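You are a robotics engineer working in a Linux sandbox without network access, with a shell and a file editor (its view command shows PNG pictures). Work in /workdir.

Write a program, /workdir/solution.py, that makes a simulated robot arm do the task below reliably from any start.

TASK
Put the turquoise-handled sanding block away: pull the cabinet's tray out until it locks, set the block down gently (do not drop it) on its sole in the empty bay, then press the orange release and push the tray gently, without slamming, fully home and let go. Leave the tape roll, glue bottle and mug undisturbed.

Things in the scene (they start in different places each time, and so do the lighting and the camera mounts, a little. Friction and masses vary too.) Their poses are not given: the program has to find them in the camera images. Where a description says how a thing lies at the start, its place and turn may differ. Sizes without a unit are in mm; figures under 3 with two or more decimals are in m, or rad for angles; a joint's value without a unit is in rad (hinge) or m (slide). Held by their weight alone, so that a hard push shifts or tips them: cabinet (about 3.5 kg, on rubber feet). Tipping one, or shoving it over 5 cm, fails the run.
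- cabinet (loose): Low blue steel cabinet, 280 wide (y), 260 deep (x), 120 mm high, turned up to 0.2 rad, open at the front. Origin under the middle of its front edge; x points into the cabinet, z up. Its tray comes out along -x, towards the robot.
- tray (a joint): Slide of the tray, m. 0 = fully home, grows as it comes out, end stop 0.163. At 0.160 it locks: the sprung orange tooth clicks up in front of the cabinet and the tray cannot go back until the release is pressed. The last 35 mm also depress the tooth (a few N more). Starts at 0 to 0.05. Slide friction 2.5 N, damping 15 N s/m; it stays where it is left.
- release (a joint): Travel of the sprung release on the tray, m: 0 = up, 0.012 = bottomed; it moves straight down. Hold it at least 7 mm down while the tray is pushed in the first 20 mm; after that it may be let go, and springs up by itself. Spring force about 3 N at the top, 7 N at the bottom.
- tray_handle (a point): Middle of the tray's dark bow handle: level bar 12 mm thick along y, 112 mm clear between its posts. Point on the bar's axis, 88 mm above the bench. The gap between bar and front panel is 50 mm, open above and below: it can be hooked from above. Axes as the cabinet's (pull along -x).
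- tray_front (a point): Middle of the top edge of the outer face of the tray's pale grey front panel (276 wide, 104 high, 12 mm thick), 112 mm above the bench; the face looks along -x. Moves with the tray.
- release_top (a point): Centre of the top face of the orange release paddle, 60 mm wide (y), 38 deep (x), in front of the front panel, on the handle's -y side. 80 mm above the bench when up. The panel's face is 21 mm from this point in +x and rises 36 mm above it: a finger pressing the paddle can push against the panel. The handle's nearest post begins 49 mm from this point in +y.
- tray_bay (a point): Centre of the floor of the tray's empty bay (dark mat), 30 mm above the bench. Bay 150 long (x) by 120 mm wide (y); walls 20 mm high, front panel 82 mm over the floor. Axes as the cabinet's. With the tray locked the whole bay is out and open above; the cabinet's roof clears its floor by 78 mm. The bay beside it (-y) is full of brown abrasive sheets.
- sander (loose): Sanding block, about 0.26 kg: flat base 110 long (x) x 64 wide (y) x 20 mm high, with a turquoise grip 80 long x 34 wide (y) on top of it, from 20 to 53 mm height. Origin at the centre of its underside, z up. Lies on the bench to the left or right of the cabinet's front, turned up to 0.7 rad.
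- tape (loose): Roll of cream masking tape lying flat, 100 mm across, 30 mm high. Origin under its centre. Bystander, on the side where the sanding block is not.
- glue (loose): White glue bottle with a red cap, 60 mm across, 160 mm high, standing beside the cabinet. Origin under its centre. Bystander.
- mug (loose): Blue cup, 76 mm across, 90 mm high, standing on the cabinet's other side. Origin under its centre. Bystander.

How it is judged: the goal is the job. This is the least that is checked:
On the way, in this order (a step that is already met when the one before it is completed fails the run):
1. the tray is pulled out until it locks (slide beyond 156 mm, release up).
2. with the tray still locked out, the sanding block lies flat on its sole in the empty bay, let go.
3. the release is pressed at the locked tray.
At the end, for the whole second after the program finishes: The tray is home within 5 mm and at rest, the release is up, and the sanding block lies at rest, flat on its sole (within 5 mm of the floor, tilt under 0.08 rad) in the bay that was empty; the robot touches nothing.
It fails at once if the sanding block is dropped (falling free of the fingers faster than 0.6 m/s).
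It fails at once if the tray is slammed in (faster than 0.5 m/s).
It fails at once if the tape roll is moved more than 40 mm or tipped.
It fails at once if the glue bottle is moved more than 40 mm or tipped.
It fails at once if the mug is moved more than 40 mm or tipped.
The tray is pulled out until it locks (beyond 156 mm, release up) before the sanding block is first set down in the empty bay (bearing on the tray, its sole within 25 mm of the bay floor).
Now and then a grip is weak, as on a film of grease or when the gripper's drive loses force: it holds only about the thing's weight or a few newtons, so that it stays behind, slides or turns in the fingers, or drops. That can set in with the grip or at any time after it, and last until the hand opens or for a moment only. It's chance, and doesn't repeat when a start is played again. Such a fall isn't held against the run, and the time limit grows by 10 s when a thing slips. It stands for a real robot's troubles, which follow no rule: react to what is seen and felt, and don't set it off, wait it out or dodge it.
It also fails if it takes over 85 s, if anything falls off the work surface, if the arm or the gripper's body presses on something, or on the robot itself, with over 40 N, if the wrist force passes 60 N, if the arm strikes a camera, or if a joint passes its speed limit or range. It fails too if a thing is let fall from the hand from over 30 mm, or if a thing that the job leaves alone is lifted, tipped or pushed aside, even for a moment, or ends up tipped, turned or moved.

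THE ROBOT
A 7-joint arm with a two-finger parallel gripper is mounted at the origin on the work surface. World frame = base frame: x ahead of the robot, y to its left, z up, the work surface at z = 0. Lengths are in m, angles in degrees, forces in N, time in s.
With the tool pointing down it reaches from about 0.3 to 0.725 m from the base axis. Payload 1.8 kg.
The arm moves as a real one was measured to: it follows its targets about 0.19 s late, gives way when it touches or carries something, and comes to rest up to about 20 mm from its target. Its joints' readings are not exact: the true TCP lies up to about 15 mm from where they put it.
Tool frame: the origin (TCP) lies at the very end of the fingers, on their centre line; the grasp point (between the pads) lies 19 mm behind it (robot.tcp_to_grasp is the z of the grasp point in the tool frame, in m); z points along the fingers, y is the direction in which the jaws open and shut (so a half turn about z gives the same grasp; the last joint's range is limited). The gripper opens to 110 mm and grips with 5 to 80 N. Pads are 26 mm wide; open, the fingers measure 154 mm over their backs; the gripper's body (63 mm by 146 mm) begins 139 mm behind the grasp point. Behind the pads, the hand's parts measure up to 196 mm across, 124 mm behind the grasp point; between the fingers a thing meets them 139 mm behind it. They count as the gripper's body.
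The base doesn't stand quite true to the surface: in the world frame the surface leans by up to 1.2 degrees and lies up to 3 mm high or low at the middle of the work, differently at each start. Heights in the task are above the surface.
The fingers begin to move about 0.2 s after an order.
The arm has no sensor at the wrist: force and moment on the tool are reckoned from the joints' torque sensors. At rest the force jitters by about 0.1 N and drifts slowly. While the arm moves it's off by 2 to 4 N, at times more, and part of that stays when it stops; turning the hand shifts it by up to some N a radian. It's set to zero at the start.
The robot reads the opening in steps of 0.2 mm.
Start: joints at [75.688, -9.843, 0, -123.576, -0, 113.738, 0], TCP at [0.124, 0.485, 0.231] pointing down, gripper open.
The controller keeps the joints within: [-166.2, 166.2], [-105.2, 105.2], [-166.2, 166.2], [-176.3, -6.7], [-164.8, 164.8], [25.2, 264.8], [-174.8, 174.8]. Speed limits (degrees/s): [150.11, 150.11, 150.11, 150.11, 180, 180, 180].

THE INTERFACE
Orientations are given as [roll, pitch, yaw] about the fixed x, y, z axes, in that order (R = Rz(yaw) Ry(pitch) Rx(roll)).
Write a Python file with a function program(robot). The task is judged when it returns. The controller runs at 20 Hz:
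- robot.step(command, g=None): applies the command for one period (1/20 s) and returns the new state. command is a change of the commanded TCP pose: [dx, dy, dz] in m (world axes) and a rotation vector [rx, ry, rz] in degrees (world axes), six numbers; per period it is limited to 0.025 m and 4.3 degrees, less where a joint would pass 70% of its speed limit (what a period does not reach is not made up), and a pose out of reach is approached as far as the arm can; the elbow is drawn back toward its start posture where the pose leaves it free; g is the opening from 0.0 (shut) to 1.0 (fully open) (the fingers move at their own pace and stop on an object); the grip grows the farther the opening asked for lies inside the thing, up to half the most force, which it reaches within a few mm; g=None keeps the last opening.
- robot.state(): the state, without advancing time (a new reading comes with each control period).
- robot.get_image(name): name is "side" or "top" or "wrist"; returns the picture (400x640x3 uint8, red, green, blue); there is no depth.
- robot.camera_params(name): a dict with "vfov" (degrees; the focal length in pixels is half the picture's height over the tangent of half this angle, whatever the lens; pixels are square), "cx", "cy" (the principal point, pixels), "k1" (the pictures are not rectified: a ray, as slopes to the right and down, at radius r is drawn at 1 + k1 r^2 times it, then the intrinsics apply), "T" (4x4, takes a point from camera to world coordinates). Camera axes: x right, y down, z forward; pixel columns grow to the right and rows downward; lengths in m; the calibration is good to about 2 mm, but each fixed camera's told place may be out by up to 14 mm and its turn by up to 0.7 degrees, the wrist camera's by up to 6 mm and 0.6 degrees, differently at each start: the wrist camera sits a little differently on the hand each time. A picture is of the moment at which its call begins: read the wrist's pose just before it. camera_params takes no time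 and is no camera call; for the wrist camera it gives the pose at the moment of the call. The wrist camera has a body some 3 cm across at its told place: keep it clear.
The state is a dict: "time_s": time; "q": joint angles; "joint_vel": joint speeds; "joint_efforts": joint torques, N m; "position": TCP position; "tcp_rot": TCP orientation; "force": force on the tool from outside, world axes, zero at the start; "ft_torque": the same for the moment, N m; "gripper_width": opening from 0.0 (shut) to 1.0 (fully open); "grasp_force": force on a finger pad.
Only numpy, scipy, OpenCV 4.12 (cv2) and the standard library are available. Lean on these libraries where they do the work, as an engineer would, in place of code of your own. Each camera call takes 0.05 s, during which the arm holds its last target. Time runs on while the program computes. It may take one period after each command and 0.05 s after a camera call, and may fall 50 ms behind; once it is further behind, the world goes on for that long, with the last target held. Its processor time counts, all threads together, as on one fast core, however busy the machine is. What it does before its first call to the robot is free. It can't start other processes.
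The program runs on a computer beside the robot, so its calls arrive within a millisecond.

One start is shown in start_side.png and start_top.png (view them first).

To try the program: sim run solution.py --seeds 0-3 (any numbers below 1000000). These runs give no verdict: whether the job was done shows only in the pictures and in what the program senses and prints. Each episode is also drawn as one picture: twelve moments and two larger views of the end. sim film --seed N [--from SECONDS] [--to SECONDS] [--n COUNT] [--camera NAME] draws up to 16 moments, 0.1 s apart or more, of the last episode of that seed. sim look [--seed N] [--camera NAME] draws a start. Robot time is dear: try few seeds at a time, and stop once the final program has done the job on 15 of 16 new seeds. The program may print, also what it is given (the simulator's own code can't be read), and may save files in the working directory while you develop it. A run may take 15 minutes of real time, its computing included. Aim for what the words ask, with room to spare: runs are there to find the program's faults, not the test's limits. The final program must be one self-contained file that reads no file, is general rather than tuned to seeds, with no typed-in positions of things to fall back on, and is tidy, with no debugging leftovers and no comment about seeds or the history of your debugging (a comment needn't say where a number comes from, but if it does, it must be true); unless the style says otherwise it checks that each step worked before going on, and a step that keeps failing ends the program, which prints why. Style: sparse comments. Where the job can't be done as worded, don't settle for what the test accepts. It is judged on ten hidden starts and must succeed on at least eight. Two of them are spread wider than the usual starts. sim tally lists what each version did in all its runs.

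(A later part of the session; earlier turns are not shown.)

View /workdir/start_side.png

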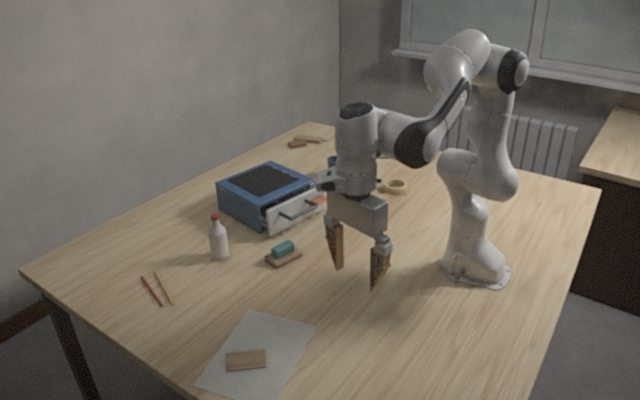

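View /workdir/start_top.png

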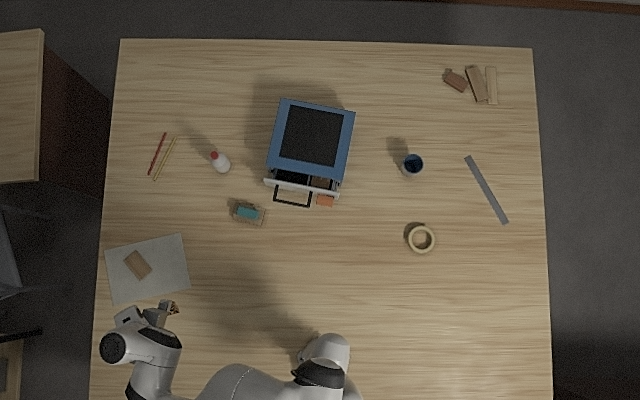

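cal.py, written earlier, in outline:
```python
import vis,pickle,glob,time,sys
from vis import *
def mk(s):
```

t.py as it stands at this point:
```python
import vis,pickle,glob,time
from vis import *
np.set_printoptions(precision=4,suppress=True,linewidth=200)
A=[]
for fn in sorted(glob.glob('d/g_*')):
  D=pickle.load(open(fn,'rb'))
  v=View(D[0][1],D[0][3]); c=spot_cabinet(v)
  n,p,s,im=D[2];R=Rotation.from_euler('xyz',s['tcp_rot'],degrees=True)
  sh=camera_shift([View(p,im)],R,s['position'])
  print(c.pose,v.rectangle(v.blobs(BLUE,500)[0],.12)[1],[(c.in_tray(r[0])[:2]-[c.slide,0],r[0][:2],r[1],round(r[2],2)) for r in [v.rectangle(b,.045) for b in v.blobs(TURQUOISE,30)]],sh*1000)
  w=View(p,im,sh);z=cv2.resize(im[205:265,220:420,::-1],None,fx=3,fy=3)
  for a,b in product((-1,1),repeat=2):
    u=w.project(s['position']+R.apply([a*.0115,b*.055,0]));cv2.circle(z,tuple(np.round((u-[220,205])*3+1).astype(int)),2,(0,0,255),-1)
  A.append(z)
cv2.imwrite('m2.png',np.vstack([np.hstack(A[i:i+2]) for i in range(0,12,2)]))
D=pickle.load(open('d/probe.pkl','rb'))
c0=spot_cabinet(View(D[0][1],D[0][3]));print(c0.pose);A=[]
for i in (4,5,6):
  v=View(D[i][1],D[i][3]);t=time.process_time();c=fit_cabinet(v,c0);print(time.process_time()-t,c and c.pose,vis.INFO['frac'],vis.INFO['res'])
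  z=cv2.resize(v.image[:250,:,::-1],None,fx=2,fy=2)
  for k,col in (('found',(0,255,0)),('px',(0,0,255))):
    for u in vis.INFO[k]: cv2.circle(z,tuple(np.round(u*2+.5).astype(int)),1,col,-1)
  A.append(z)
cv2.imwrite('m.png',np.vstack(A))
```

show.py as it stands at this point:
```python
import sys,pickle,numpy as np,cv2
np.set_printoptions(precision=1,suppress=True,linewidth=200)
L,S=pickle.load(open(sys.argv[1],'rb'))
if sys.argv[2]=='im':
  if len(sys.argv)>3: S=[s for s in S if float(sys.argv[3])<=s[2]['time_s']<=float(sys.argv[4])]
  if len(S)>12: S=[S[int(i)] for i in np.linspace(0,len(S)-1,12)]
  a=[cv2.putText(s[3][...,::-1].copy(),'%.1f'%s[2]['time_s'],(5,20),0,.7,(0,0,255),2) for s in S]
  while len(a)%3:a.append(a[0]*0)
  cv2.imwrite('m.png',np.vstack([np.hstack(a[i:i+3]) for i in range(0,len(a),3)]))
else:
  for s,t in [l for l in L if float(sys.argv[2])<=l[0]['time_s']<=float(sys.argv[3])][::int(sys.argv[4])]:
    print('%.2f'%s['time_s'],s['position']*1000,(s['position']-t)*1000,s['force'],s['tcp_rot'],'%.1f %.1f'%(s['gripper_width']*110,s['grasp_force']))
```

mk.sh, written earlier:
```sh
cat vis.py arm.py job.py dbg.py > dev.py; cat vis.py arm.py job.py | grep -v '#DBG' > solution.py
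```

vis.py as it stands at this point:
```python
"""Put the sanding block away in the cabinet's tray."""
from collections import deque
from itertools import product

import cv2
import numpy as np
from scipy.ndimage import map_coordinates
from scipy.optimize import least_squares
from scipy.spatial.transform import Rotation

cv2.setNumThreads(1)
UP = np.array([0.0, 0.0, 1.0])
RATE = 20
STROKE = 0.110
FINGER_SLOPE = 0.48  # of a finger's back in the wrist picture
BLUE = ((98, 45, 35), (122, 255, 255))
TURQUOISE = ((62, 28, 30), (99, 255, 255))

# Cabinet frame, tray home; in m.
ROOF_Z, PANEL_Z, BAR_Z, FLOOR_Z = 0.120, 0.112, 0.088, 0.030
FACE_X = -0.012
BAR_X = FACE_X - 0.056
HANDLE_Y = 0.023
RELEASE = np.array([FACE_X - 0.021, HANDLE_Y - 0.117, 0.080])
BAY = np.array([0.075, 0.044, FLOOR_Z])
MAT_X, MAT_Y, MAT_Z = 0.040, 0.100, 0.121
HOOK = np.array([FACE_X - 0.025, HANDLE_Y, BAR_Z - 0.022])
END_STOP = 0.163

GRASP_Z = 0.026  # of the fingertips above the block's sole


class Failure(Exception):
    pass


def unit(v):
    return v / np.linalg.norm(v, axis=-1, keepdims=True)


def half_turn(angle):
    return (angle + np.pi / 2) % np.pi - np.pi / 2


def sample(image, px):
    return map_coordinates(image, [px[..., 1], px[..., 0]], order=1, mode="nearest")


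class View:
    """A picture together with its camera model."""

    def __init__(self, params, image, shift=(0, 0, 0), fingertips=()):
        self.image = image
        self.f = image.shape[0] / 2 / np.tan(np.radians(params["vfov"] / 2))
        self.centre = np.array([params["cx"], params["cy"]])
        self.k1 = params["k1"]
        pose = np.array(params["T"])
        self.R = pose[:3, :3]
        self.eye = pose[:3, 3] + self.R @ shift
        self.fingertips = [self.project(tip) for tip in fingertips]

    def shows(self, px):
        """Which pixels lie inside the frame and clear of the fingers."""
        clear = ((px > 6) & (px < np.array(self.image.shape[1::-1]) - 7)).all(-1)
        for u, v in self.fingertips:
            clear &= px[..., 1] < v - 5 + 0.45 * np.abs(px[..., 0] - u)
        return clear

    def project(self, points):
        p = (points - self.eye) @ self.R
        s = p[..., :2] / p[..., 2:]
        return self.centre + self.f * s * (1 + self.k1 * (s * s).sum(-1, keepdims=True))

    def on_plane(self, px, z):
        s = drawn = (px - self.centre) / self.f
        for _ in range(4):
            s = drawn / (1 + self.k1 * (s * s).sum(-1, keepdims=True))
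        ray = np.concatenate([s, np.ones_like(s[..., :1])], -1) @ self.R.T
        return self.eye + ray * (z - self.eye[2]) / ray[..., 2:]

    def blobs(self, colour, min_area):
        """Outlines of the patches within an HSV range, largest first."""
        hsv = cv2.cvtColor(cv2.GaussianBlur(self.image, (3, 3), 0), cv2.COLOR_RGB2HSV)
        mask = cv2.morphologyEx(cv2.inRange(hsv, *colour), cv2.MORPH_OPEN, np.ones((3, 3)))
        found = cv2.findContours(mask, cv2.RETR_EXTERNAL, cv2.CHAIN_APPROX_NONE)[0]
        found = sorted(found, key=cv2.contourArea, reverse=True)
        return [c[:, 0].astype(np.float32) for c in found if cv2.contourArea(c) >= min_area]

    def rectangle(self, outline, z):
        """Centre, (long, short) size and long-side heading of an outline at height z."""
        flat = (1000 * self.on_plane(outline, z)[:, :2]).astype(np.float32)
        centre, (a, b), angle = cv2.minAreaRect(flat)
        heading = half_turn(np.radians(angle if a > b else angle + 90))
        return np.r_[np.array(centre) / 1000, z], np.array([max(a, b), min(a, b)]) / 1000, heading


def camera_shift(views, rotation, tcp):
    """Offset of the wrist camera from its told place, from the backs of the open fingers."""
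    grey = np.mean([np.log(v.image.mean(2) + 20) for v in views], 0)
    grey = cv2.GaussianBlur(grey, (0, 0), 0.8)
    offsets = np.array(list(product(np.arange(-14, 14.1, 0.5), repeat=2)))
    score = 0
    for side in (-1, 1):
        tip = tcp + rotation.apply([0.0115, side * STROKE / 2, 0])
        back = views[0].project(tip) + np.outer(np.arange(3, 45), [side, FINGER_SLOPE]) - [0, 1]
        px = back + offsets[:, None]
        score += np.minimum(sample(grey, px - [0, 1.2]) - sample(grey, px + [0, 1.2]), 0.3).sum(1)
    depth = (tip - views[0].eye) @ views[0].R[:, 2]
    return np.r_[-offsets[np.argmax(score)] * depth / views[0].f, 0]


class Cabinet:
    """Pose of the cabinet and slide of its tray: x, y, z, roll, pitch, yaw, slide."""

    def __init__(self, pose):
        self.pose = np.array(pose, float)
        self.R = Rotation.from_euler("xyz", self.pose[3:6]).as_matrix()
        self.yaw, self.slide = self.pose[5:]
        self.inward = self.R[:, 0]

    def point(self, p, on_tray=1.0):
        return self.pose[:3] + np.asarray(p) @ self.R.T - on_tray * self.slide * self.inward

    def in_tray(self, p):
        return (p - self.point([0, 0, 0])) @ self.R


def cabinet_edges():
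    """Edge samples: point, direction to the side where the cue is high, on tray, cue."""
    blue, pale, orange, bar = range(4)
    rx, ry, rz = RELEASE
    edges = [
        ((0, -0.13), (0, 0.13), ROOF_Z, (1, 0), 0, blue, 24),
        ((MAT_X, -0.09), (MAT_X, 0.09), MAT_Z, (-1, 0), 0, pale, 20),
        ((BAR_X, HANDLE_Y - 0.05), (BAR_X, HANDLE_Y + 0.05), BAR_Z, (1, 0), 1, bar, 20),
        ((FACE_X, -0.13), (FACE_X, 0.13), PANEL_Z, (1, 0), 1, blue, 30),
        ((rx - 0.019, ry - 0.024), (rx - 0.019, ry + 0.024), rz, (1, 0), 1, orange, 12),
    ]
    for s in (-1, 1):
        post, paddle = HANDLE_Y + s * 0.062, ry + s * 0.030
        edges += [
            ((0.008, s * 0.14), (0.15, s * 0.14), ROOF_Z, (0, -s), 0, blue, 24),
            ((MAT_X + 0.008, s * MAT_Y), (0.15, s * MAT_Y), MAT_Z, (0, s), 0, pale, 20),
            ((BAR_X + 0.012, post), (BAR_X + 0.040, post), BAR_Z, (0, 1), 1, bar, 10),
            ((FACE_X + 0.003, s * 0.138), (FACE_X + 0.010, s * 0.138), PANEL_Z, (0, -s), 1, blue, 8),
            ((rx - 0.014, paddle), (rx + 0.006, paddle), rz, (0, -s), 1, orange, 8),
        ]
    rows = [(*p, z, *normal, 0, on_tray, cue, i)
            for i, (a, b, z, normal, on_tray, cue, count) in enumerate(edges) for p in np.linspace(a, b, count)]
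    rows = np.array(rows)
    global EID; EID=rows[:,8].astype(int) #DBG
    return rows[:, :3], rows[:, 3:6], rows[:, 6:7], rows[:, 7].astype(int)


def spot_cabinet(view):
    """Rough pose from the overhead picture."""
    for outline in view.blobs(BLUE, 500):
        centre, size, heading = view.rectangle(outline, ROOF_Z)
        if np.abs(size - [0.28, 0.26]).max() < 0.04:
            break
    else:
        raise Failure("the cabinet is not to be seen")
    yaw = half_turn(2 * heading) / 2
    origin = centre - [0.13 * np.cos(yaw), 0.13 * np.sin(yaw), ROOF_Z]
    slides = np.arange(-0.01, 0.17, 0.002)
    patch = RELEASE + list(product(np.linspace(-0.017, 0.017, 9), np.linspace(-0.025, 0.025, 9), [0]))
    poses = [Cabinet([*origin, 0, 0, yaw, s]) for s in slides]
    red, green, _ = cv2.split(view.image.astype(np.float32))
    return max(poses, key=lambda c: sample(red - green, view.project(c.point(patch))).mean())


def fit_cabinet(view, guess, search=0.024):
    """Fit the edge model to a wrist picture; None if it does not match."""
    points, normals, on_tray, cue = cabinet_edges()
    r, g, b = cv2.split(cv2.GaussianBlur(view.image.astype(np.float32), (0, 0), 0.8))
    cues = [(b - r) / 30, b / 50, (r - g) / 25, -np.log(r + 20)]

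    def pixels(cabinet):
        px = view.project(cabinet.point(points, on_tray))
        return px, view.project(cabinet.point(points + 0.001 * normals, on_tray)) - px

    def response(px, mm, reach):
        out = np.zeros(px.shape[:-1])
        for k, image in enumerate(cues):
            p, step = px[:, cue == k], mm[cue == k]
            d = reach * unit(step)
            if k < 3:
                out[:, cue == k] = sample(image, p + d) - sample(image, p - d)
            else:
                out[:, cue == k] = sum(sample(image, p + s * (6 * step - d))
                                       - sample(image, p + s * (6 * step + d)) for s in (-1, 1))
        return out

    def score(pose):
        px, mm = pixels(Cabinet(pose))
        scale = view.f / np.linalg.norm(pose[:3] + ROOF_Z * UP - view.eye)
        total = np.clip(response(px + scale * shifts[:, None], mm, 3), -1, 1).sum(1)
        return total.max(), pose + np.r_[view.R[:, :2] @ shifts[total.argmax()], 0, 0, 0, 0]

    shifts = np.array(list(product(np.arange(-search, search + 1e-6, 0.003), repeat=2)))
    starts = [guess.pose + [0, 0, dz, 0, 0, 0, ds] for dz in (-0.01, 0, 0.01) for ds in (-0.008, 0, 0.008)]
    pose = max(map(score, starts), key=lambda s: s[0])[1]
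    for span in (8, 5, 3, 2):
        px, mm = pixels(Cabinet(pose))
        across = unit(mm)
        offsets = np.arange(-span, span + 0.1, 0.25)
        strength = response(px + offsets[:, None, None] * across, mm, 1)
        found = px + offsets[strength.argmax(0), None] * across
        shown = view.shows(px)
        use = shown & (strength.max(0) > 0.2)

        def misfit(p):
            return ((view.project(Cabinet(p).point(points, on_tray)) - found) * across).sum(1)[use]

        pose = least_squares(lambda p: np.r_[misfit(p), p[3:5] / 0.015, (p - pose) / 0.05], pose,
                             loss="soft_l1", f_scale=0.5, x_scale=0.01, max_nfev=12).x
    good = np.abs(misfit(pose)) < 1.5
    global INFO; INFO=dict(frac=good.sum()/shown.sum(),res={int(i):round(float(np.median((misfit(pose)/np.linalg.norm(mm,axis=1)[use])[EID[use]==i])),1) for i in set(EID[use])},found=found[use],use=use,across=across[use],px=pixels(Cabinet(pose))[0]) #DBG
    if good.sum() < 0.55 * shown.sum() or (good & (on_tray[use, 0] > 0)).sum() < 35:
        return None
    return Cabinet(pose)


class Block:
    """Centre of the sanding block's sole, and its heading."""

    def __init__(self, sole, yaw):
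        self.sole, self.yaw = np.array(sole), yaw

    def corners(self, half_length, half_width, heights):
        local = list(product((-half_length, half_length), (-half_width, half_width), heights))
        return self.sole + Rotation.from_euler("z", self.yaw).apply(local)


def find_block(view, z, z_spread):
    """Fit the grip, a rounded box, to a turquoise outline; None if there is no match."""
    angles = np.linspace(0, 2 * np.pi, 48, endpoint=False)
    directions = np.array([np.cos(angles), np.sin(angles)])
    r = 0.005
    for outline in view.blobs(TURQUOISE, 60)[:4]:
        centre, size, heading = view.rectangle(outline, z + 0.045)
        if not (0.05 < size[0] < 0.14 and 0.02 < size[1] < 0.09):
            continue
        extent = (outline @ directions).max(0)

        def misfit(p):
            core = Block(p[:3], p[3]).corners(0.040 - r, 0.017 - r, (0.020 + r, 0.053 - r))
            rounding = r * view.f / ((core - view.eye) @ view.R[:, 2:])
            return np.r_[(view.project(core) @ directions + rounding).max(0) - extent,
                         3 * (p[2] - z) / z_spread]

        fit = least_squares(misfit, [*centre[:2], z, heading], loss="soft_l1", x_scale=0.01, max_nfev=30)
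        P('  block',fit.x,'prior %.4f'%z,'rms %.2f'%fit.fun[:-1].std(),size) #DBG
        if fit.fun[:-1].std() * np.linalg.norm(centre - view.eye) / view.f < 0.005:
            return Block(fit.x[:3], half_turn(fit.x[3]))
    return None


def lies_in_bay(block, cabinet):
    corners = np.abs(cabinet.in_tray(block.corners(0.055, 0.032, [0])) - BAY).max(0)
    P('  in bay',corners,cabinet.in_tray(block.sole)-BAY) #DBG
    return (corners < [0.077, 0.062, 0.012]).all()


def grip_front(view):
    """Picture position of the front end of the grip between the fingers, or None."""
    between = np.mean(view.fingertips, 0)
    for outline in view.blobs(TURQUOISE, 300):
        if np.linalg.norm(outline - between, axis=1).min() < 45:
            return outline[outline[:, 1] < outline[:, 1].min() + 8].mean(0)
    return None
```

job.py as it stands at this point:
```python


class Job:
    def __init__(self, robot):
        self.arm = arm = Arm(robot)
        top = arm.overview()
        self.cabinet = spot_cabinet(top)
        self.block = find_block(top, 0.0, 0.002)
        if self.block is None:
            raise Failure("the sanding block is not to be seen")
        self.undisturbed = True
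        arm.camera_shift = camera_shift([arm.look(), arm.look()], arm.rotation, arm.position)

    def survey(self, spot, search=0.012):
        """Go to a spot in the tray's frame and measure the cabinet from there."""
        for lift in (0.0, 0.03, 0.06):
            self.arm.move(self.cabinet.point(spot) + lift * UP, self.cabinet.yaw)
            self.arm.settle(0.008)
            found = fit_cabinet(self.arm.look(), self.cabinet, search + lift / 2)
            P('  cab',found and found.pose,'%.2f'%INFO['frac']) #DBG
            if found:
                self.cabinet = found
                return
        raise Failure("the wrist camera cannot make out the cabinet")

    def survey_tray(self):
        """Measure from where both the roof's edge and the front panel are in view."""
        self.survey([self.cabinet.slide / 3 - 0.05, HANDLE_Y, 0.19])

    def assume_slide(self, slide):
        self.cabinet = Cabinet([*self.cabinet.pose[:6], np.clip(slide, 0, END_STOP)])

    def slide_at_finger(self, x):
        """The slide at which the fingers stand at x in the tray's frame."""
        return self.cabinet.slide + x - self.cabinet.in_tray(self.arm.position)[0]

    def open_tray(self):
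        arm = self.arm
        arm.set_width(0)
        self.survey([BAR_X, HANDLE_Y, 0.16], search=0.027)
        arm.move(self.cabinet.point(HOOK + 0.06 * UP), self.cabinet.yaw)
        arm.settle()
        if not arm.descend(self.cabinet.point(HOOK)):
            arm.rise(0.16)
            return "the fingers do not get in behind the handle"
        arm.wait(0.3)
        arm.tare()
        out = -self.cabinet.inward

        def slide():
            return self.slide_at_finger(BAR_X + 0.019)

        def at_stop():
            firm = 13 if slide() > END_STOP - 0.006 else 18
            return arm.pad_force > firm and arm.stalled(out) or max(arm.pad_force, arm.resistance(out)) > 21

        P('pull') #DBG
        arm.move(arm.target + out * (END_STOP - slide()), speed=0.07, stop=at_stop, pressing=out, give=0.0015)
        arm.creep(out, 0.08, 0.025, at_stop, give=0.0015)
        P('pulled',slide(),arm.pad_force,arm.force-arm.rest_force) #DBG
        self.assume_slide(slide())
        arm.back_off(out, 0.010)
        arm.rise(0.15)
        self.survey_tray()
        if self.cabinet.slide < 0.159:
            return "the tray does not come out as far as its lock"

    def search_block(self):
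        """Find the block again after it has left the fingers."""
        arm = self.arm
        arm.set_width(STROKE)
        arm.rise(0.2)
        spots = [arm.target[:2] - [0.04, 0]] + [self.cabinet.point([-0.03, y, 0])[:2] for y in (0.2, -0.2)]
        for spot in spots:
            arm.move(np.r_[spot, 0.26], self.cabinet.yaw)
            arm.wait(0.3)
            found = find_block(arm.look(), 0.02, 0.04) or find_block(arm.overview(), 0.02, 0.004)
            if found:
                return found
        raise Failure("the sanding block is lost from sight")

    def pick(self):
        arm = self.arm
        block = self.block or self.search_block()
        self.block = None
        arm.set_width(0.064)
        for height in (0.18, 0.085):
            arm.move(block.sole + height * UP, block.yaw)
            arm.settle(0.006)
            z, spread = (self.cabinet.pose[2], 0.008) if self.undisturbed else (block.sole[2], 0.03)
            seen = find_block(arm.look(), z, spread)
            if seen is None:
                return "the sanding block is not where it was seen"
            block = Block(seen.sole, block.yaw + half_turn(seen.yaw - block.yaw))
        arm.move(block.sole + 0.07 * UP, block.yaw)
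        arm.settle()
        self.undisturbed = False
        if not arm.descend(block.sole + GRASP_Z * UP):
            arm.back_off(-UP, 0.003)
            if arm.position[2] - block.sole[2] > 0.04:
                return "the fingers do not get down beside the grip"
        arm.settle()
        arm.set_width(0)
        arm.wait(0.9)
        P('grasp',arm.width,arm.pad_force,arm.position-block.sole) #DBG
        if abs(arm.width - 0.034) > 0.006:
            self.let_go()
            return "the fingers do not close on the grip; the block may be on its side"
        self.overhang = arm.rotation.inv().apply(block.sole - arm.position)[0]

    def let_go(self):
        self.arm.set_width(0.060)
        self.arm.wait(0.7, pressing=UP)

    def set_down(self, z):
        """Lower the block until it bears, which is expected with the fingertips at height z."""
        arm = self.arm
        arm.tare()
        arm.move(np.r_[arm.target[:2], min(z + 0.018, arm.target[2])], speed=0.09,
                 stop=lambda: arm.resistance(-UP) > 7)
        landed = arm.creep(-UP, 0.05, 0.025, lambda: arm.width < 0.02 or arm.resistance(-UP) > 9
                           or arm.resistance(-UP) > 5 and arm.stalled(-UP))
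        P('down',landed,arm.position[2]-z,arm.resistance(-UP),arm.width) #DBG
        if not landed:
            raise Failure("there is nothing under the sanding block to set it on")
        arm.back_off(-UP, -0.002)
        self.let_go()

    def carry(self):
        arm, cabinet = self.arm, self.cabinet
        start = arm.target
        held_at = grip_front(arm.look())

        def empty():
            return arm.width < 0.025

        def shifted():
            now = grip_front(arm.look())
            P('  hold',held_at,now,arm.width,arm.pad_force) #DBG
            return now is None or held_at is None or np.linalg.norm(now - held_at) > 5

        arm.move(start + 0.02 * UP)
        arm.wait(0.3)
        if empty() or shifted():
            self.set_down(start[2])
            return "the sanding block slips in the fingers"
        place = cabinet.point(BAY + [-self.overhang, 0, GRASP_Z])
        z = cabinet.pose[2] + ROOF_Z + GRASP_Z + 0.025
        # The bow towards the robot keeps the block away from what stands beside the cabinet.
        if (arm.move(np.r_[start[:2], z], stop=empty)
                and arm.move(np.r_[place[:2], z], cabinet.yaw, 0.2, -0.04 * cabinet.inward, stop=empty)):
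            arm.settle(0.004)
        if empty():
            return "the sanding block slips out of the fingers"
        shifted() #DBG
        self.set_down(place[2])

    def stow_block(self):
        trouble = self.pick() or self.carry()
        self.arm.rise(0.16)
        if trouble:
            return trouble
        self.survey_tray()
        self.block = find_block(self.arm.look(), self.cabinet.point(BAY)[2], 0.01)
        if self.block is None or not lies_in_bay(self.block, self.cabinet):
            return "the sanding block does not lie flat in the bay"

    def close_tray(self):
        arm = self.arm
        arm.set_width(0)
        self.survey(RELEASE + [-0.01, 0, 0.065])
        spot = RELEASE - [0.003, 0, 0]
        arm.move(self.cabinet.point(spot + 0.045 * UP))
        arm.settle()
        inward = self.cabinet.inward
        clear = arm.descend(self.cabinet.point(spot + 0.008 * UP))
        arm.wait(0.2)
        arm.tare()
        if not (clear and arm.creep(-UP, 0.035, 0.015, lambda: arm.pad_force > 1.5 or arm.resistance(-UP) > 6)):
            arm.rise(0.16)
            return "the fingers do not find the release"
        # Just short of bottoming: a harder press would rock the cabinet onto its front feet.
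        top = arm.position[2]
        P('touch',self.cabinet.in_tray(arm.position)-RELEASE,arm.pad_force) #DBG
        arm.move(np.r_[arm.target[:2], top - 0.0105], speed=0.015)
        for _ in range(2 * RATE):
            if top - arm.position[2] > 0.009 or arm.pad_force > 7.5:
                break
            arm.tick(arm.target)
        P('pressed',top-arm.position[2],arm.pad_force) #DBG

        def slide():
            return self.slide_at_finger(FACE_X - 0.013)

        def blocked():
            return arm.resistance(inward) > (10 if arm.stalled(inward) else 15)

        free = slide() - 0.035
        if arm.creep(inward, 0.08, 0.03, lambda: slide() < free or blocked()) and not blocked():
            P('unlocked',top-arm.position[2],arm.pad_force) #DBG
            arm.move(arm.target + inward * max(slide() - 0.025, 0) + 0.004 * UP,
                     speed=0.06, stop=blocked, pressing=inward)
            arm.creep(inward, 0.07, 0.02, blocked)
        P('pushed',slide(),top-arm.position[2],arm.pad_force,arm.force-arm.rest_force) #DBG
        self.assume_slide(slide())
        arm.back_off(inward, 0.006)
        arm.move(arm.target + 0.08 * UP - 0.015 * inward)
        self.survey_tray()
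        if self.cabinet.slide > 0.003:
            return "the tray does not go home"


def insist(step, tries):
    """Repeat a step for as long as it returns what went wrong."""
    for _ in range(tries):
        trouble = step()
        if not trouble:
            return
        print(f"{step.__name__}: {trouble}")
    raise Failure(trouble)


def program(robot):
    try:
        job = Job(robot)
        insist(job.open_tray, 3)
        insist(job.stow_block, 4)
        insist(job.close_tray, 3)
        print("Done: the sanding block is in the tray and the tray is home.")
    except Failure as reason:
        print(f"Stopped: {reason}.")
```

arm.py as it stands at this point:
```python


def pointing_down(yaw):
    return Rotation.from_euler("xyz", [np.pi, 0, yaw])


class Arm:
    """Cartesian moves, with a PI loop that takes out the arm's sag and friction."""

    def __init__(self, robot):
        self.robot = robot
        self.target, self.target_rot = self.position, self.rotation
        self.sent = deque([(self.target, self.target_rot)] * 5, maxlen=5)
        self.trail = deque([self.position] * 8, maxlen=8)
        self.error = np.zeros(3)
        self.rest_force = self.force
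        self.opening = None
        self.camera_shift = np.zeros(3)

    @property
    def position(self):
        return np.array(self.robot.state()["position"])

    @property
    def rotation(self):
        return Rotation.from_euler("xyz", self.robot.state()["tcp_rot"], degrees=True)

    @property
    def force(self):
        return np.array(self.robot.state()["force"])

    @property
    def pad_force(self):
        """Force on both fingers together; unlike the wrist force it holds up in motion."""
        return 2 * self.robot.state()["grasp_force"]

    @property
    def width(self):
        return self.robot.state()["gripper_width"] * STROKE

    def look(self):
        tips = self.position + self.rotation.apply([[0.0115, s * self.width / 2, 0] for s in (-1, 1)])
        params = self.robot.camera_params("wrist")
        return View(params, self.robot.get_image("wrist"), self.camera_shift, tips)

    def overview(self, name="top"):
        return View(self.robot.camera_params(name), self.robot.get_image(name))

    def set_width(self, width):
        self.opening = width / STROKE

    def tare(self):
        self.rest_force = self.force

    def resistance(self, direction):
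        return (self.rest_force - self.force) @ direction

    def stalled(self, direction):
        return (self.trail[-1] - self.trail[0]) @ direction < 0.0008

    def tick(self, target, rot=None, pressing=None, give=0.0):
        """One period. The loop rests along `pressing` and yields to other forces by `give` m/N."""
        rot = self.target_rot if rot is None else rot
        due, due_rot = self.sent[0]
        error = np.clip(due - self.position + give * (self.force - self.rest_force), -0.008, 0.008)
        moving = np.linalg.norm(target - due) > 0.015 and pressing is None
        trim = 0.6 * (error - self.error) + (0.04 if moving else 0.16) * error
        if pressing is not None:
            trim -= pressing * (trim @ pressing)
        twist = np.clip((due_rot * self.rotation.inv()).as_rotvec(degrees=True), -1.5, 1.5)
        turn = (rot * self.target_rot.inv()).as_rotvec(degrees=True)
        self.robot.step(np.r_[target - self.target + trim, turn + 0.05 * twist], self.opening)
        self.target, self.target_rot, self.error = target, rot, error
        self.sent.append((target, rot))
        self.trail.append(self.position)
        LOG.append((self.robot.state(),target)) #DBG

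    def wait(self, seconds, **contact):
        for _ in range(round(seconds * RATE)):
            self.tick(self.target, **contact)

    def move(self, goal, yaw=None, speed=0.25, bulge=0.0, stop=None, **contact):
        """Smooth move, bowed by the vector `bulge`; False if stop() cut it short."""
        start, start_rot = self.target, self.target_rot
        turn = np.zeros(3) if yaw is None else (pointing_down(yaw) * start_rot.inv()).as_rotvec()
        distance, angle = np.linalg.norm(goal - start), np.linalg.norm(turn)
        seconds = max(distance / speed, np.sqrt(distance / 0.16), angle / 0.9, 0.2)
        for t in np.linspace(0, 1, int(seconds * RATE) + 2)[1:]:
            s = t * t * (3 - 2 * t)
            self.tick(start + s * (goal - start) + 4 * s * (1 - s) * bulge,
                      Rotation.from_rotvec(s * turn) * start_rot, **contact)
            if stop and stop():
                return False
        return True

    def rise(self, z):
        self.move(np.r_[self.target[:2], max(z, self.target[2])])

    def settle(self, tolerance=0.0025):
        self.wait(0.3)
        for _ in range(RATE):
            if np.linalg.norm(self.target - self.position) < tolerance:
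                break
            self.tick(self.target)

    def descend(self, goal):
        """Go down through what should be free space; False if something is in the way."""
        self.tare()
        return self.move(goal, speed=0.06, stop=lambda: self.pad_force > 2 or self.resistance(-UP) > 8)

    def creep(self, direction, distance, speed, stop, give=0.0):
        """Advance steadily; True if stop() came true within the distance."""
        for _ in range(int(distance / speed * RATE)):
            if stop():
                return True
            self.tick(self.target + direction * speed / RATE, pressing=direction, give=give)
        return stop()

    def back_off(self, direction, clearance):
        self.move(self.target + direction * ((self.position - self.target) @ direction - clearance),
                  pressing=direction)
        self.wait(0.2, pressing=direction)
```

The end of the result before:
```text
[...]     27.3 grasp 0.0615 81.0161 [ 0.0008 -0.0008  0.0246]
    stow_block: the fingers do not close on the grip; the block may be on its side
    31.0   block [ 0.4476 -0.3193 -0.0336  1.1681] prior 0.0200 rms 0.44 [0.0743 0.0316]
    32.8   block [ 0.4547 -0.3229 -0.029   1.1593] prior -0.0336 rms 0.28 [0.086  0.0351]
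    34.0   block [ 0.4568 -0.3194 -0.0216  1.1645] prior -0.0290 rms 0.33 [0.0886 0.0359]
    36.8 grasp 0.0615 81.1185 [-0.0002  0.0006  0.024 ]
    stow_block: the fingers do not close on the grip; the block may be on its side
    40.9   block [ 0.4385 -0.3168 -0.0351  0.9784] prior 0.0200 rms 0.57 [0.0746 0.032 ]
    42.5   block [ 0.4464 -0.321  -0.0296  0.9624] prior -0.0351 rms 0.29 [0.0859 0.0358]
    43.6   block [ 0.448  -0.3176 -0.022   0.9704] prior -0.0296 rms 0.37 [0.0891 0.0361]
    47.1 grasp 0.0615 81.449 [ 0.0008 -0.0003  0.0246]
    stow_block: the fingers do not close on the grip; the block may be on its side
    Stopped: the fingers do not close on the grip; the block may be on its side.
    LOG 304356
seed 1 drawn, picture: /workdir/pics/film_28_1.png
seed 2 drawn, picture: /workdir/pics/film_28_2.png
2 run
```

```bash
cd /workdir; cat > t.py <<'E'
from cal import *
vis.P=print
A=[]
for fn,ts in (('d/r_304356.pkl',(14.2,15.5,34)),('d/r_320239.pkl',(16.4,46.4,55.4))):
  L,S=pickle.load(open(fn,'rb'))
  for t in ts:
    s=min(S,key=lambda s:abs(s[2]['time_s']-t));v=mk(s);o=v.blobs(TURQUOISE,60)[0];c=o.mean(0).astype(int)-70;c=np.maximum(c,0)
    z=cv2.resize(v.image[c[1]:c[1]+140,c[0]:c[0]+140,::-1],None,fx=4,fy=4,interpolation=cv2.INTER_CUBIC)
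    for u in o[::2]: cv2.circle(z,tuple(((u-c)*4+2).astype(int)),1,(0,0,255),-1)
    A.append(z);print(v.rectangle(o,.05),s[2]['position'])
cv2.imwrite('m.png',np.vstack([np.hstack(A[:3]),np.hstack(A[3:])]))
E
python3 t.py; python3 show.py d/r_304356.pkl 2.6 12 4
```

View /workdir/m.png

```text
(array([ 0.4542, -0.2961,  0.05  ]), array([0.0794, 0.0322]), np.float64(0.41885828111165013)) [ 0.4719 -0.2876  0.1781]
(array([ 0.4564, -0.2918,  0.05  ]), array([0.0759, 0.0313]), np.float64(0.42009002640532533)) [ 0.4423 -0.3037  0.0518]
(array([ 0.4596, -0.3107,  0.05  ]), array([0.0769, 0.0311]), np.float64(1.1639762328901906)) [ 0.4531 -0.3218  0.0535]
(array([ 0.4251, -0.3788,  0.05  ]), array([0.0794, 0.0315]), np.float64(1.021632203417246)) [ 0.4167 -0.3943  0.0563]
(array([ 0.3872, -0.3727,  0.05  ]), array([0.0879, 0.0391]), np.float64(0.3977721039697024)) [ 0.3872 -0.3733  0.0408]
(array([ 0.5982, -0.0548,  0.05  ]), array([0.085, 0.036]), np.float64(0.17243242346866028)) [ 0.5205 -0.0837  0.1914]
2.60 [478.6 -17.7 165.6] [-24.   21.4   4.5] [-1.6 -2.1  1.6] [179.   -1.1  -3.7] 0.4 0.0
2.80 [497.4 -39.9 160. ] [-11.4   7.8   0. ] [-1.8 -0.8  0.1] [178.7  -0.6  -7.8] 0.4 0.0
3.00 [508.1 -51.6 157.7] [-0.7 -3.8 -2.3] [-1.8 -2.1 -0.1] [178.5  -0.6  -9.8] 0.4 0.0
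3.33 [511.9 -46.5 158.9] [1.7 2.8 2.1] [-0.7 -3.1  1.2] [178.8  -0.7  -9.8] 0.4 0.0
3.52 [511.  -50.2 157.4] [-7.   7.6 18.4] [-0.2 -2.8  1.9] [178.9  -0.5 -10.5] 0.4 0.0
3.73 [512.4 -57.8 144.2] [-12.3   7.1  20.4] [-2.5 -1.4  1.4] [179.3  -0.  -11. ] 0.4 0.0
3.92 [518.8 -64.5 124. ] [-6.2  0.8  1.1] [-1.9 -1.7  1.4] [179.3   0.3 -10.9] 0.4 0.0
4.12 [525.1 -66.6 118.2] [ 0.1 -1.3 -4.8] [-2.3 -2.2  1.3] [179.2   0.5 -10.7] 0.4 0.0
4.33 [531.  -65.9 122.4] [ 6.  -0.6 -0.6] [ 0.2 -1.6 -0.5] [179.2  -0.1 -10.5] 0.4 0.0
4.53 [531.1 -66.4 122.4] [ 6.1 -1.1 -0.6] [ 0.4 -0.1  1. ] [179.3  -0.1 -10.4] 0.4 0.0
4.72 [530.4 -67.2 122.2] [ 5.4 -1.9 -0.7] [ 1.4 -0.6  1. ] [179.3  -0.  -10.3] 0.4 0.0
4.92 [527.8 -65.7 122.3] [ 2.8 -0.4 -0.7] [ 0.7 -2.   0.4] [179.5   0.1 -10.2] 0.4 0.0
5.12 [525.9 -65.  123.1] [0.9 0.3 3.8] [ 0.7 -1.6 -0.9] [179.6   0.  -10.1] 0.4 0.0
5.33 [522.7 -65.7 120.8] [-2.5 -0.1 14.7] [-0.6 -1.9  1.6] [179.7   0.4 -10. ] 0.4 0.0
5.53 [519.9 -64.3 112. ] [-5.5  1.6 23.5] [-2.7 -0.6  0.7] [180.    0.3  -9.9] 0.4 0.0
5.72 [520.8 -64.1  93.4] [-4.8  2.  21.1] [-0.5 -1.8  2. ] [-179.9    0.2   -9.8] 0.4 0.0
5.92 [521.1 -65.5  73.6] [-4.6  0.8 10.2] [-3.1 -1.1  1.2] [-179.9    0.3   -9.8] 0.4 0.0
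6.12 [522.1 -65.7  64.6] [-3.6  0.7  1.6] [-1.4 -0.8  0.9] [180.    0.4  -9.8] 0.4 0.0
6.33 [523.2 -65.4  63.9] [-2.2  0.9  0.9] [ 0.3 -3.   0.4] [-179.9    0.3   -9.8] 0.4 0.0
6.53 [523.8 -66.   64. ] [ 3.8 -0.6  1.1] [-2.4 -2.7 -0.5] [-179.9    0.2   -9.8] 0.4 0.0
6.72 [522.4 -66.1  62.1] [13.9 -2.8 -0.6] [-0.  -1.  -0.4] [-179.8    0.2   -9.9] 0.4 0.0
6.92 [514.8 -63.3  56.3] [22.3 -2.7 -6.1] [ 1.7 -3.1 -0.5] [-179.7    0.5   -9.7] 0.4 3.4
7.12 [508.4 -61.5  58.7] [34.9 -4.2 -3.5] [ 3.4 -1.3 -2.7] [-179.5   -0.2   -9.8] 0.4 1.9
7.33 [493.2 -58.4  58.8] [39.9 -4.6 -3. ] [ 3.4 -2.5 -2.9] [-179.2   -0.5   -9.8] 0.4 2.1
7.53 [472.8 -54.5  58.6] [39.6 -4.2 -3. ] [ 3.8 -5.4  0. ] [-178.9   -0.3   -9.8] 0.4 2.0
7.72 [451.9 -50.9  58.7] [37.  -3.7 -2.6] [ 3.8 -3.5 -4.7] [-178.6   -0.1   -9.9] 0.4 2.0
7.92 [433.5 -47.4  58.5] [33.7 -2.9 -2.6] [ 3.8 -4.7 -2.9] [-178.6   -0.2   -9.5] 0.4 2.1
8.12 [424.1 -45.7  58.5] [34.4 -2.9 -2.4] [ 7.5 -2.1  0.4] [-178.7   -1.    -9.2] 0.4 4.2
8.32 [419.  -44.8  58.7] [33.  -2.7 -2.2] [ 9.3 -2.8 -4. ] [-178.9   -1.5   -9.2] 0.4 4.6
8.53 [417.7 -44.6  58.8] [36.7 -3.3 -2. ] [12.4 -4.3 -5.7] [-179.    -1.9   -9.3] 0.4 5.7
8.72 [417.8 -44.6  58.6] [41.6 -4.2 -2.1] [12.  -3.8 -1.7] [-179.1   -2.2   -9.4] 0.4 5.8
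8.93 [417.4 -44.6  58.5] [46.2 -5.1 -2.1] [14.4 -4.2 -0.5] [-179.3   -2.4   -9.5] 0.4 6.3
9.12 [413.5 -44.   57.9] [47.2 -5.3 -2.6] [ 6.9 -5.3  4.2] [-179.3   -2.2   -9.6] 0.4 3.4
9.32 [400.2 -42.   57.8] [38.9 -4.1 -2.7] [ 5.6 -2.4 -0.3] [-179.5   -1.3   -9.6] 0.4 3.2
9.53 [391.1 -40.4  57.7] [34.6 -3.4 -2.7] [ 5.1 -6.3 -3.1] [-179.6   -0.8   -9.6] 0.4 3.2
9.72 [383.8 -39.4  57.7] [32.3 -3.3 -2.7] [11.2 -4.2 -7.9] [-179.6   -0.3   -9.6] 0.4 5.6
9.93 [383.8 -39.6  57.2] [37.2 -4.3 -3.1] [ 9.2 -2.6 -0.6] [-179.7   -0.4   -9.7] 0.4 4.9
10.12 [383.8 -39.5  57.4] [39.9 -4.7 -2.8] [12.6 -3.7 -4.2] [-179.8   -0.7   -9.7] 0.4 6.4
10.32 [384.  -39.4  57.8] [22.2 -1.5 -2.7] [ 13.5  -6.3 -10.8] [-179.8   -0.9   -9.7] 0.4 7.0
10.53 [384.6 -39.5  57.7] [-0.6  2.5 -3.2] [ 1.6 -4.8 -4.1] [-179.9   -0.6   -9.8] 0.4 1.9
10.72 [387.6 -39.4  59.3] [-5.5  3.9 -1.7] [-1.3 -0.7 -1.3] [179.9   0.8  -9.8] 0.4 0.0
10.93 [395.1 -41.5  60. ] [ 2.   1.9 -2.1] [-1.9 -3.2 -1.3] [179.8   1.1 -10. ] 0.4 0.0
11.12 [394.4 -42.9  59.4] [  1.3   0.4 -24.6] [-1.5 -1.5  0.2] [179.8   1.5 -10.2] 0.4 0.0
11.32 [394.8 -43.1  74.2] [  1.7   0.3 -44.5] [-1.8 -3.8 -2.8] [179.8   2.2 -10.2] 0.4 0.0
11.53 [398.7 -43.5 112.1] [  5.6  -0.2 -33.6] [-1.3 -1.8 -3.3] [179.8   1.9 -10.2] 0.4 0.0
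11.72 [398.4 -43.3 145. ] [ 2.2  0.5 -7.6] [-0.3 -1.4  0.8] [179.9   1.  -10.2] 0.4 0.0
11.93 [398.4 -43.2 154.3] [-15.3   2.8 -13.4] [-2.2 -1.9 -0.6] [-180.     0.4  -10.2] 0.4 0.0
```

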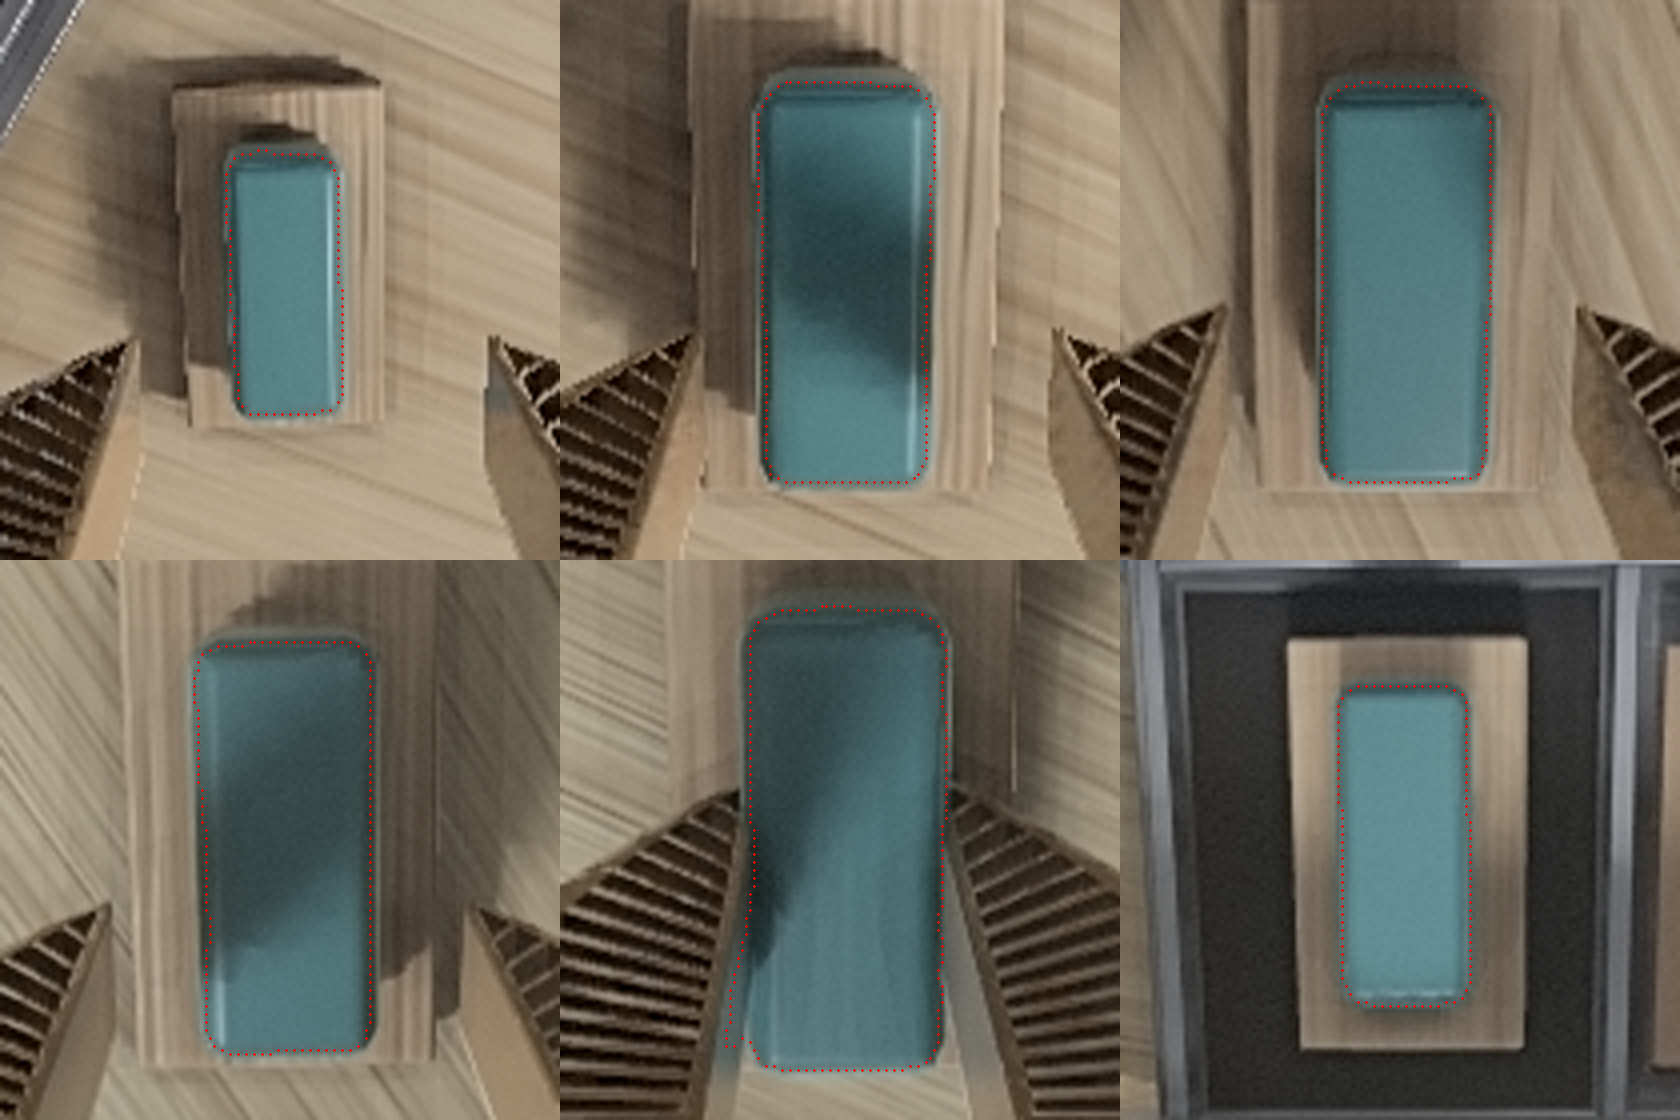

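```bash
cd /workdir; cat > ed.py <<'E'
def ed(fn,*pairs):
    s=open(fn).read()
    for a,b in zip(pairs[::2],pairs[1::2]):
        if isinstance(a,tuple):
            i=s.index(a[0]);j=s.index(a[1],i);s=s[:i]+b+s[j:]
        else:
            assert a in s,a
            s=s.replace(a,b)
    open(fn,'w').write(s)
E
python3 - <<'E'
from ed import ed
ed('vis.py',("        for u, v in self.fingertips:","        return clear"),
'''        (left, v), (right, _) = self.fingertips
        outside = np.maximum(left - px[..., 0], px[..., 0] - right)
        slope = 0.7 if right - left < 20 else FINGER_SLOPE
        clear &= (outside < -6) | (px[..., 1] < v - 6 + slope * outside)
''',
("def find_block","def lies_in_bay"),'''def find_block(views, z, z_spread):
    """Fit the grip, a rounded box, to its turquoise outlines; None if there is no match."""
    angles = np.linspace(0, 2 * np.pi, 48, endpoint=False)
    directions = np.array([np.cos(angles), np.sin(angles)])
    radius, fringe_px = 0.005, 1.2
    extents = []
    for view in views:
        for outline in view.blobs(TURQUOISE, 60):
            centre, size, heading = view.rectangle(outline, z + 0.045)
            if 0.05 < size[0] < 0.14 and 0.02 < size[1] < 0.09:
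                extents.append((outline @ directions).max(0) + fringe_px)
                break
        else:
            return None

    def misfit(p):
        core = Block(p[:3], p[3]).corners(0.040 - radius, 0.017 - radius, (0.030, 0.053 - radius))
        model = [(v.project(core) @ directions + radius * v.f / ((core - v.eye) @ v.R[:, 2:])).max(0)
                 for v in views]
        return np.r_[np.subtract(model, extents).ravel(), 3 * (p[2] - z) / z_spread]

    fit = least_squares(misfit, [*centre[:2], z, heading], x_scale=0.01, max_nfev=30)
    P('  block',fit.x,'prior %.4f'%z,'rms %.2f'%fit.fun[:-1].std(),size) #DBG
    if fit.fun[:-1].std() * np.linalg.norm(centre - view.eye) / view.f > 0.006:
        return None
    return Block(fit.x[:3], half_turn(fit.x[3]))


''',
"(corners < [0.077, 0.062, 0.012]).all()","(corners < [0.077, 0.062, 0.015]).all()")
ed('job.py',"find_block(top,","find_block([top],",
"find_block(arm.look(), 0.02, 0.04) or find_block(arm.overview(), 0.02, 0.004)","find_block([arm.look()], 0.02, 0.03) or find_block([arm.overview()], 0.02, 0.004)",
"self.survey([self.cabinet.slide / 3 - 0.05, HANDLE_Y, 0.19])","""out = self.cabinet.slide / END_STOP
        self.survey([-0.06 + 0.12 * out, HANDLE_Y, 0.16 + 0.05 * out])""",
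("        arm.set_width(0.064)","        arm.set_width(0)\n        arm.wait(0.9)"),'''        arm.set_width(0.08)
        z, spread = (self.cabinet.pose[2], 0.01) if self.undisturbed else (block.sole[2], 0.04)
        self.undisturbed = False
        views = []
        for back, height in ((0.08, 0.19), (0.0, 0.10)):
            arm.move(block.sole + [-back * np.cos(block.yaw), -back * np.sin(block.yaw), height], block.yaw)
            arm.settle(0.008)
            views.append(arm.look())
            seen = find_block(views, z, spread)
            if seen is None:
                return "the sanding block is not where it was seen"
            block = Block(seen.sole, block.yaw + half_turn(seen.yaw - block.yaw))
        # Wider than the grip but narrower than the base, which the fingertips feel for.
        arm.set_width(0.054)
        arm.move(block.sole + 0.075 * UP, block.yaw)
        arm.settle()
        if arm.descend(block.sole + 0.036 * UP):
            arm.feel_down(0.045)
        P('base',arm.position-block.sole,arm.pad_force) #DBG
        arm.move(np.r_[arm.target[:2], arm.position[2] + GRASP_Z - 0.020])
        arm.settle(0.003)
''',
"""        self.survey_tray()
        self.block = find_block(self.arm.look(),""","""        self.survey(BAY + [-0.06, 0, 0.15])
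        self.block = find_block([self.arm.look()],""",
("        clear = arm.descend","            arm.rise(0.16)\n            return \"the fingers do not find"),'''        if not (arm.descend(self.cabinet.point(spot + 0.010 * UP)) and arm.feel_down(0.035)):
''',
"""        self.set_down(place[2])
""","""        if not self.set_down(place[2]):
            return "the sanding block slips out over the bay"
""",
"""        arm.back_off(-UP, -0.002)
        self.let_go()
""","""        arm.back_off(-UP, -0.004)
        held = arm.width > 0.025
        self.let_go()
        return held
""")
ed('arm.py',("    def descend","    def creep"),'''    def touching(self):
        return self.pad_force > 1.5 or self.resistance(-UP) > 7

    def descend(self, goal):
        """Go down through what should be free space; False if something is in the way."""
        self.tare()
        return self.move(goal, speed=0.06, stop=self.touching)

    def feel_down(self, distance):
        return self.creep(-UP, distance, 0.015, self.touching)

''')
ed('vis.py',"GRASP_Z = 0.026","GRASP_Z = 0.024")
E
sh mk.sh; sim run dev.py --seeds 1-3
```

```text
seed 1: ran (56.81 s, 0.06 s of it while the program computed)
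  peaks (forces smoothed over 0.04 s; joint_speed as a share of its limit): {'wrist_N': 17.21, 'joint_speed': 0.45}
  printed:
    0.1   block [ 0.4199 -0.3481 -0.0001  0.9715] prior 0.0000 rms 0.49 [0.0757 0.0352]
    3.4   cab [ 0.6891 -0.081  -0.0001 -0.0147  0.0081  0.1759  0.0161] 0.81
    6.7 pull
    10.8 pulled 0.1608 13.6161 [15.1312  2.1142 -4.9464]
    13.6   cab None 0.93
    14.4   cab [ 0.6863 -0.0857 -0.0007 -0.0137  0.0189  0.1714  0.1639] 0.96
    16.4   block [ 0.4209 -0.3818 -0.0053  1.0147] prior -0.0007 rms 0.28 [0.0788 0.0332]
    17.6   block [ 0.4219 -0.3827 -0.0067  1.0171] prior -0.0007 rms 0.75 [0.0809 0.0334]
    19.9 base [-0.0014  0.0017  0.0313] 1.5196
    21.6 grasp 0.033 25.9809 [ 0.004  -0.0018  0.0358]
    22.4   hold [320.9057 183.3774] [320.44 180.26] 0.0311 25.98
    stow_block: the sanding block slips out of the fingers
    25.3   block [ 0.4175 -0.3833 -0.0099  0.9989] prior 0.0200 rms 0.47 [0.0752 0.0313]
    26.6   block [ 0.4214 -0.3823 -0.0065  1.0035] prior -0.0099 rms 0.39 [0.0813 0.0337]
    27.8   block [ 0.4228 -0.3834 -0.0056  1.0065] prior -0.0099 rms 1.14 [0.0831 0.0336]
    30.4 base [-0.0007  0.001   0.0302] 1.6278
    32.9 grasp 0.0318 79.9159 [ 0.0011 -0.0008  0.0338]
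    33.7   hold [320.9811 183.283 ] [320.537  183.3889] 0.0318 79.9096
    36.8   hold [320.9811 183.283 ] [321.     182.2264] 0.0318 79.9076
    39.1 down True 0.0015 9.5665 0.0316
    42.2   cab [ 0.6848 -0.0822 -0.0003 -0.0025  0.0194  0.1748  0.1602] 0.85
    42.2   block [ 0.5962 -0.0582  0.0287  0.1751] prior 0.0312 rms 0.31 [0.0784 0.0333]
    42.2   in bay [0.0566 0.037  0.0036] [ 0.0016 -0.005  -0.0025]
    43.6   cab [ 0.6914 -0.0769 -0.0037 -0.0103  0.0243  0.1788  0.1695] 0.93
    46.4 touch [-0.0022 -0.0003  0.0008] 2.2765
    47.5 pressed 0.0091 5.4892
    49.1 unlocked 0.0113 6.0074
    52.9 pushed 0.0029 0.0109 11.4575 [-10.6341  -0.4418   9.0552]
    55.5   cab [ 0.6878 -0.0825  0.0002 -0.0152  0.0199  0.1752  0.0004] 0.79
    Done: the sanding block is in the tray and the tray is home.
    LOG 320239
seed 2: ran (43.17 s, 0.12 s of it while the program computed)
  peaks (forces smoothed over 0.04 s; joint_speed as a share of its limit): {'wrist_N': 16.8, 'joint_speed': 0.4}
  printed:
    0.1   block [ 0.4703 -0.2826 -0.0001  0.4265] prior 0.0000 rms 0.50 [0.0743 0.0341]
    3.2   cab [ 0.5889 -0.1017 -0.0017 -0.0152 -0.0151 -0.1717  0.0303] 0.90
    6.3 pull
    10.1 pulled 0.1629 13.3972 [11.9959 -1.596  -8.5047]
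    12.8   cab None 0.91
    13.7   cab [ 0.5867 -0.1059 -0.0015 -0.0081 -0.0135 -0.1745  0.1641] 0.96
    15.4   block [ 0.45   -0.2978 -0.0104  0.4143] prior -0.0015 rms 0.32 [0.0773 0.0326]
    16.6   block [ 0.45   -0.2969 -0.0147  0.4182] prior -0.0015 rms 0.73 [0.0782 0.0322]
    18.8 base [-0.0016  0.0009  0.0316] 2.8077
    20.3 grasp 0.0318 79.9349 [ 0.0024 -0.0001  0.0341]
    21.1   hold [328.0784 188.0392] [328.5385 188.4808] 0.0318 79.9257
    24.0   hold [328.0784 188.0392] [329.4815 189.0926] 0.0318 79.9268
    26.2 down True 0.0023 9.0706 0.0318
    29.2   cab [ 0.5867 -0.1027 -0.0012 -0.0088 -0.0066 -0.1721  0.1621] 0.82
    29.3   block [ 0.5109 -0.053   0.0243 -0.1795] prior 0.0278 rms 0.31 [0.0786 0.0329]
    29.3   in bay [0.0593 0.0407 0.0043] [ 0.004  -0.0083 -0.0036]
    30.6   cab [ 0.5947 -0.0999 -0.0054 -0.0065  0.0015 -0.1687  0.1714] 0.92
    33.0 touch [-0.0021 -0.0017  0.0027] 1.7653
    33.8 pressed 0.009 5.5779
    35.5 unlocked 0.0106 6.1292
    39.2 pushed 0.0066 0.0068 14.6177 [-10.2768   1.9737   6.8374]
    41.9   cab [ 0.5878 -0.1019 -0.0018 -0.0156 -0.0116 -0.1711  0.0003] 0.86
    Done: the sanding block is in the tray and the tray is home.
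    LOG 304356
seed 3: ran (45.05 s, 0.05 s of it while the program computed)
  peaks (forces smoothed over 0.04 s; joint_speed as a share of its limit): {'wrist_N': 15.13, 'joint_speed': 0.31}
  printed:
    0.1   block [ 0.3369  0.3706 -0.     -0.2455] prior 0.0000 rms 0.48 [0.0754 0.036 ]
    3.0   cab [ 0.5774  0.0068  0.0018 -0.0175 -0.0287  0.03    0.0051] 0.82
    6.0 pull
    10.1 pulled 0.1634 13.2988 [13.3402  3.2662 -6.3333]
    12.8   cab None 0.89
    13.6   cab [ 0.5757  0.0028  0.0022 -0.014  -0.026   0.0261  0.1639] 0.96
    15.7   block [ 0.3449  0.3768 -0.0031 -0.2507] prior 0.0022 rms 0.33 [0.078  0.0321]
    16.9   block [ 0.3433  0.3778 -0.0004 -0.2527] prior 0.0022 rms 1.32 [0.0797 0.0323]
    19.6 base [0.0005 0.0003 0.0178] 3.08
    21.7 grasp 0.0318 80.0003 [0.0012 0.0002 0.0215]
    22.5   hold [327.9796 194.4286] [328.4375 194.2917] 0.0318 79.9999
    25.8   hold [327.9796 194.4286] [327.9622 197.1321] 0.0318 79.9995
    27.9 down True -0.001 10.7842 0.0318
    30.9   cab [ 0.5756  0.0064  0.0023 -0.0066 -0.0235  0.0309  0.1629] 0.83
    31.0   block [0.48   0.0421 0.0258 0.0261] prior 0.0299 rms 0.33 [0.0791 0.033 ]
    31.0   in bay [0.0611 0.0378 0.0055] [-0.006  -0.0055 -0.004 ]
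    32.4   cab [ 0.5813  0.0102 -0.0004 -0.0035 -0.0176  0.0306  0.171 ] 0.93
    35.0 touch [-0.0027 -0.0001 -0.0011] 2.5133
    35.8 pressed 0.0091 5.6491
    37.5 unlocked 0.0099 6.1515
    41.1 pushed 0.0058 0.0034 16.5092 [-10.2788  -1.4071   9.7008]
    43.8   cab [ 0.5766  0.0065  0.0023 -0.0132 -0.0267  0.0301  0.0003] 0.87
    Done: the sanding block is in the tray and the tray is home.
    LOG 289656
seed 1 drawn, picture: /workdir/pics/film_31_1.png
seed 2 drawn, picture: /workdir/pics/film_31_2.png
seed 3 drawn, picture: /workdir/pics/film_31_3.png
3 run
```

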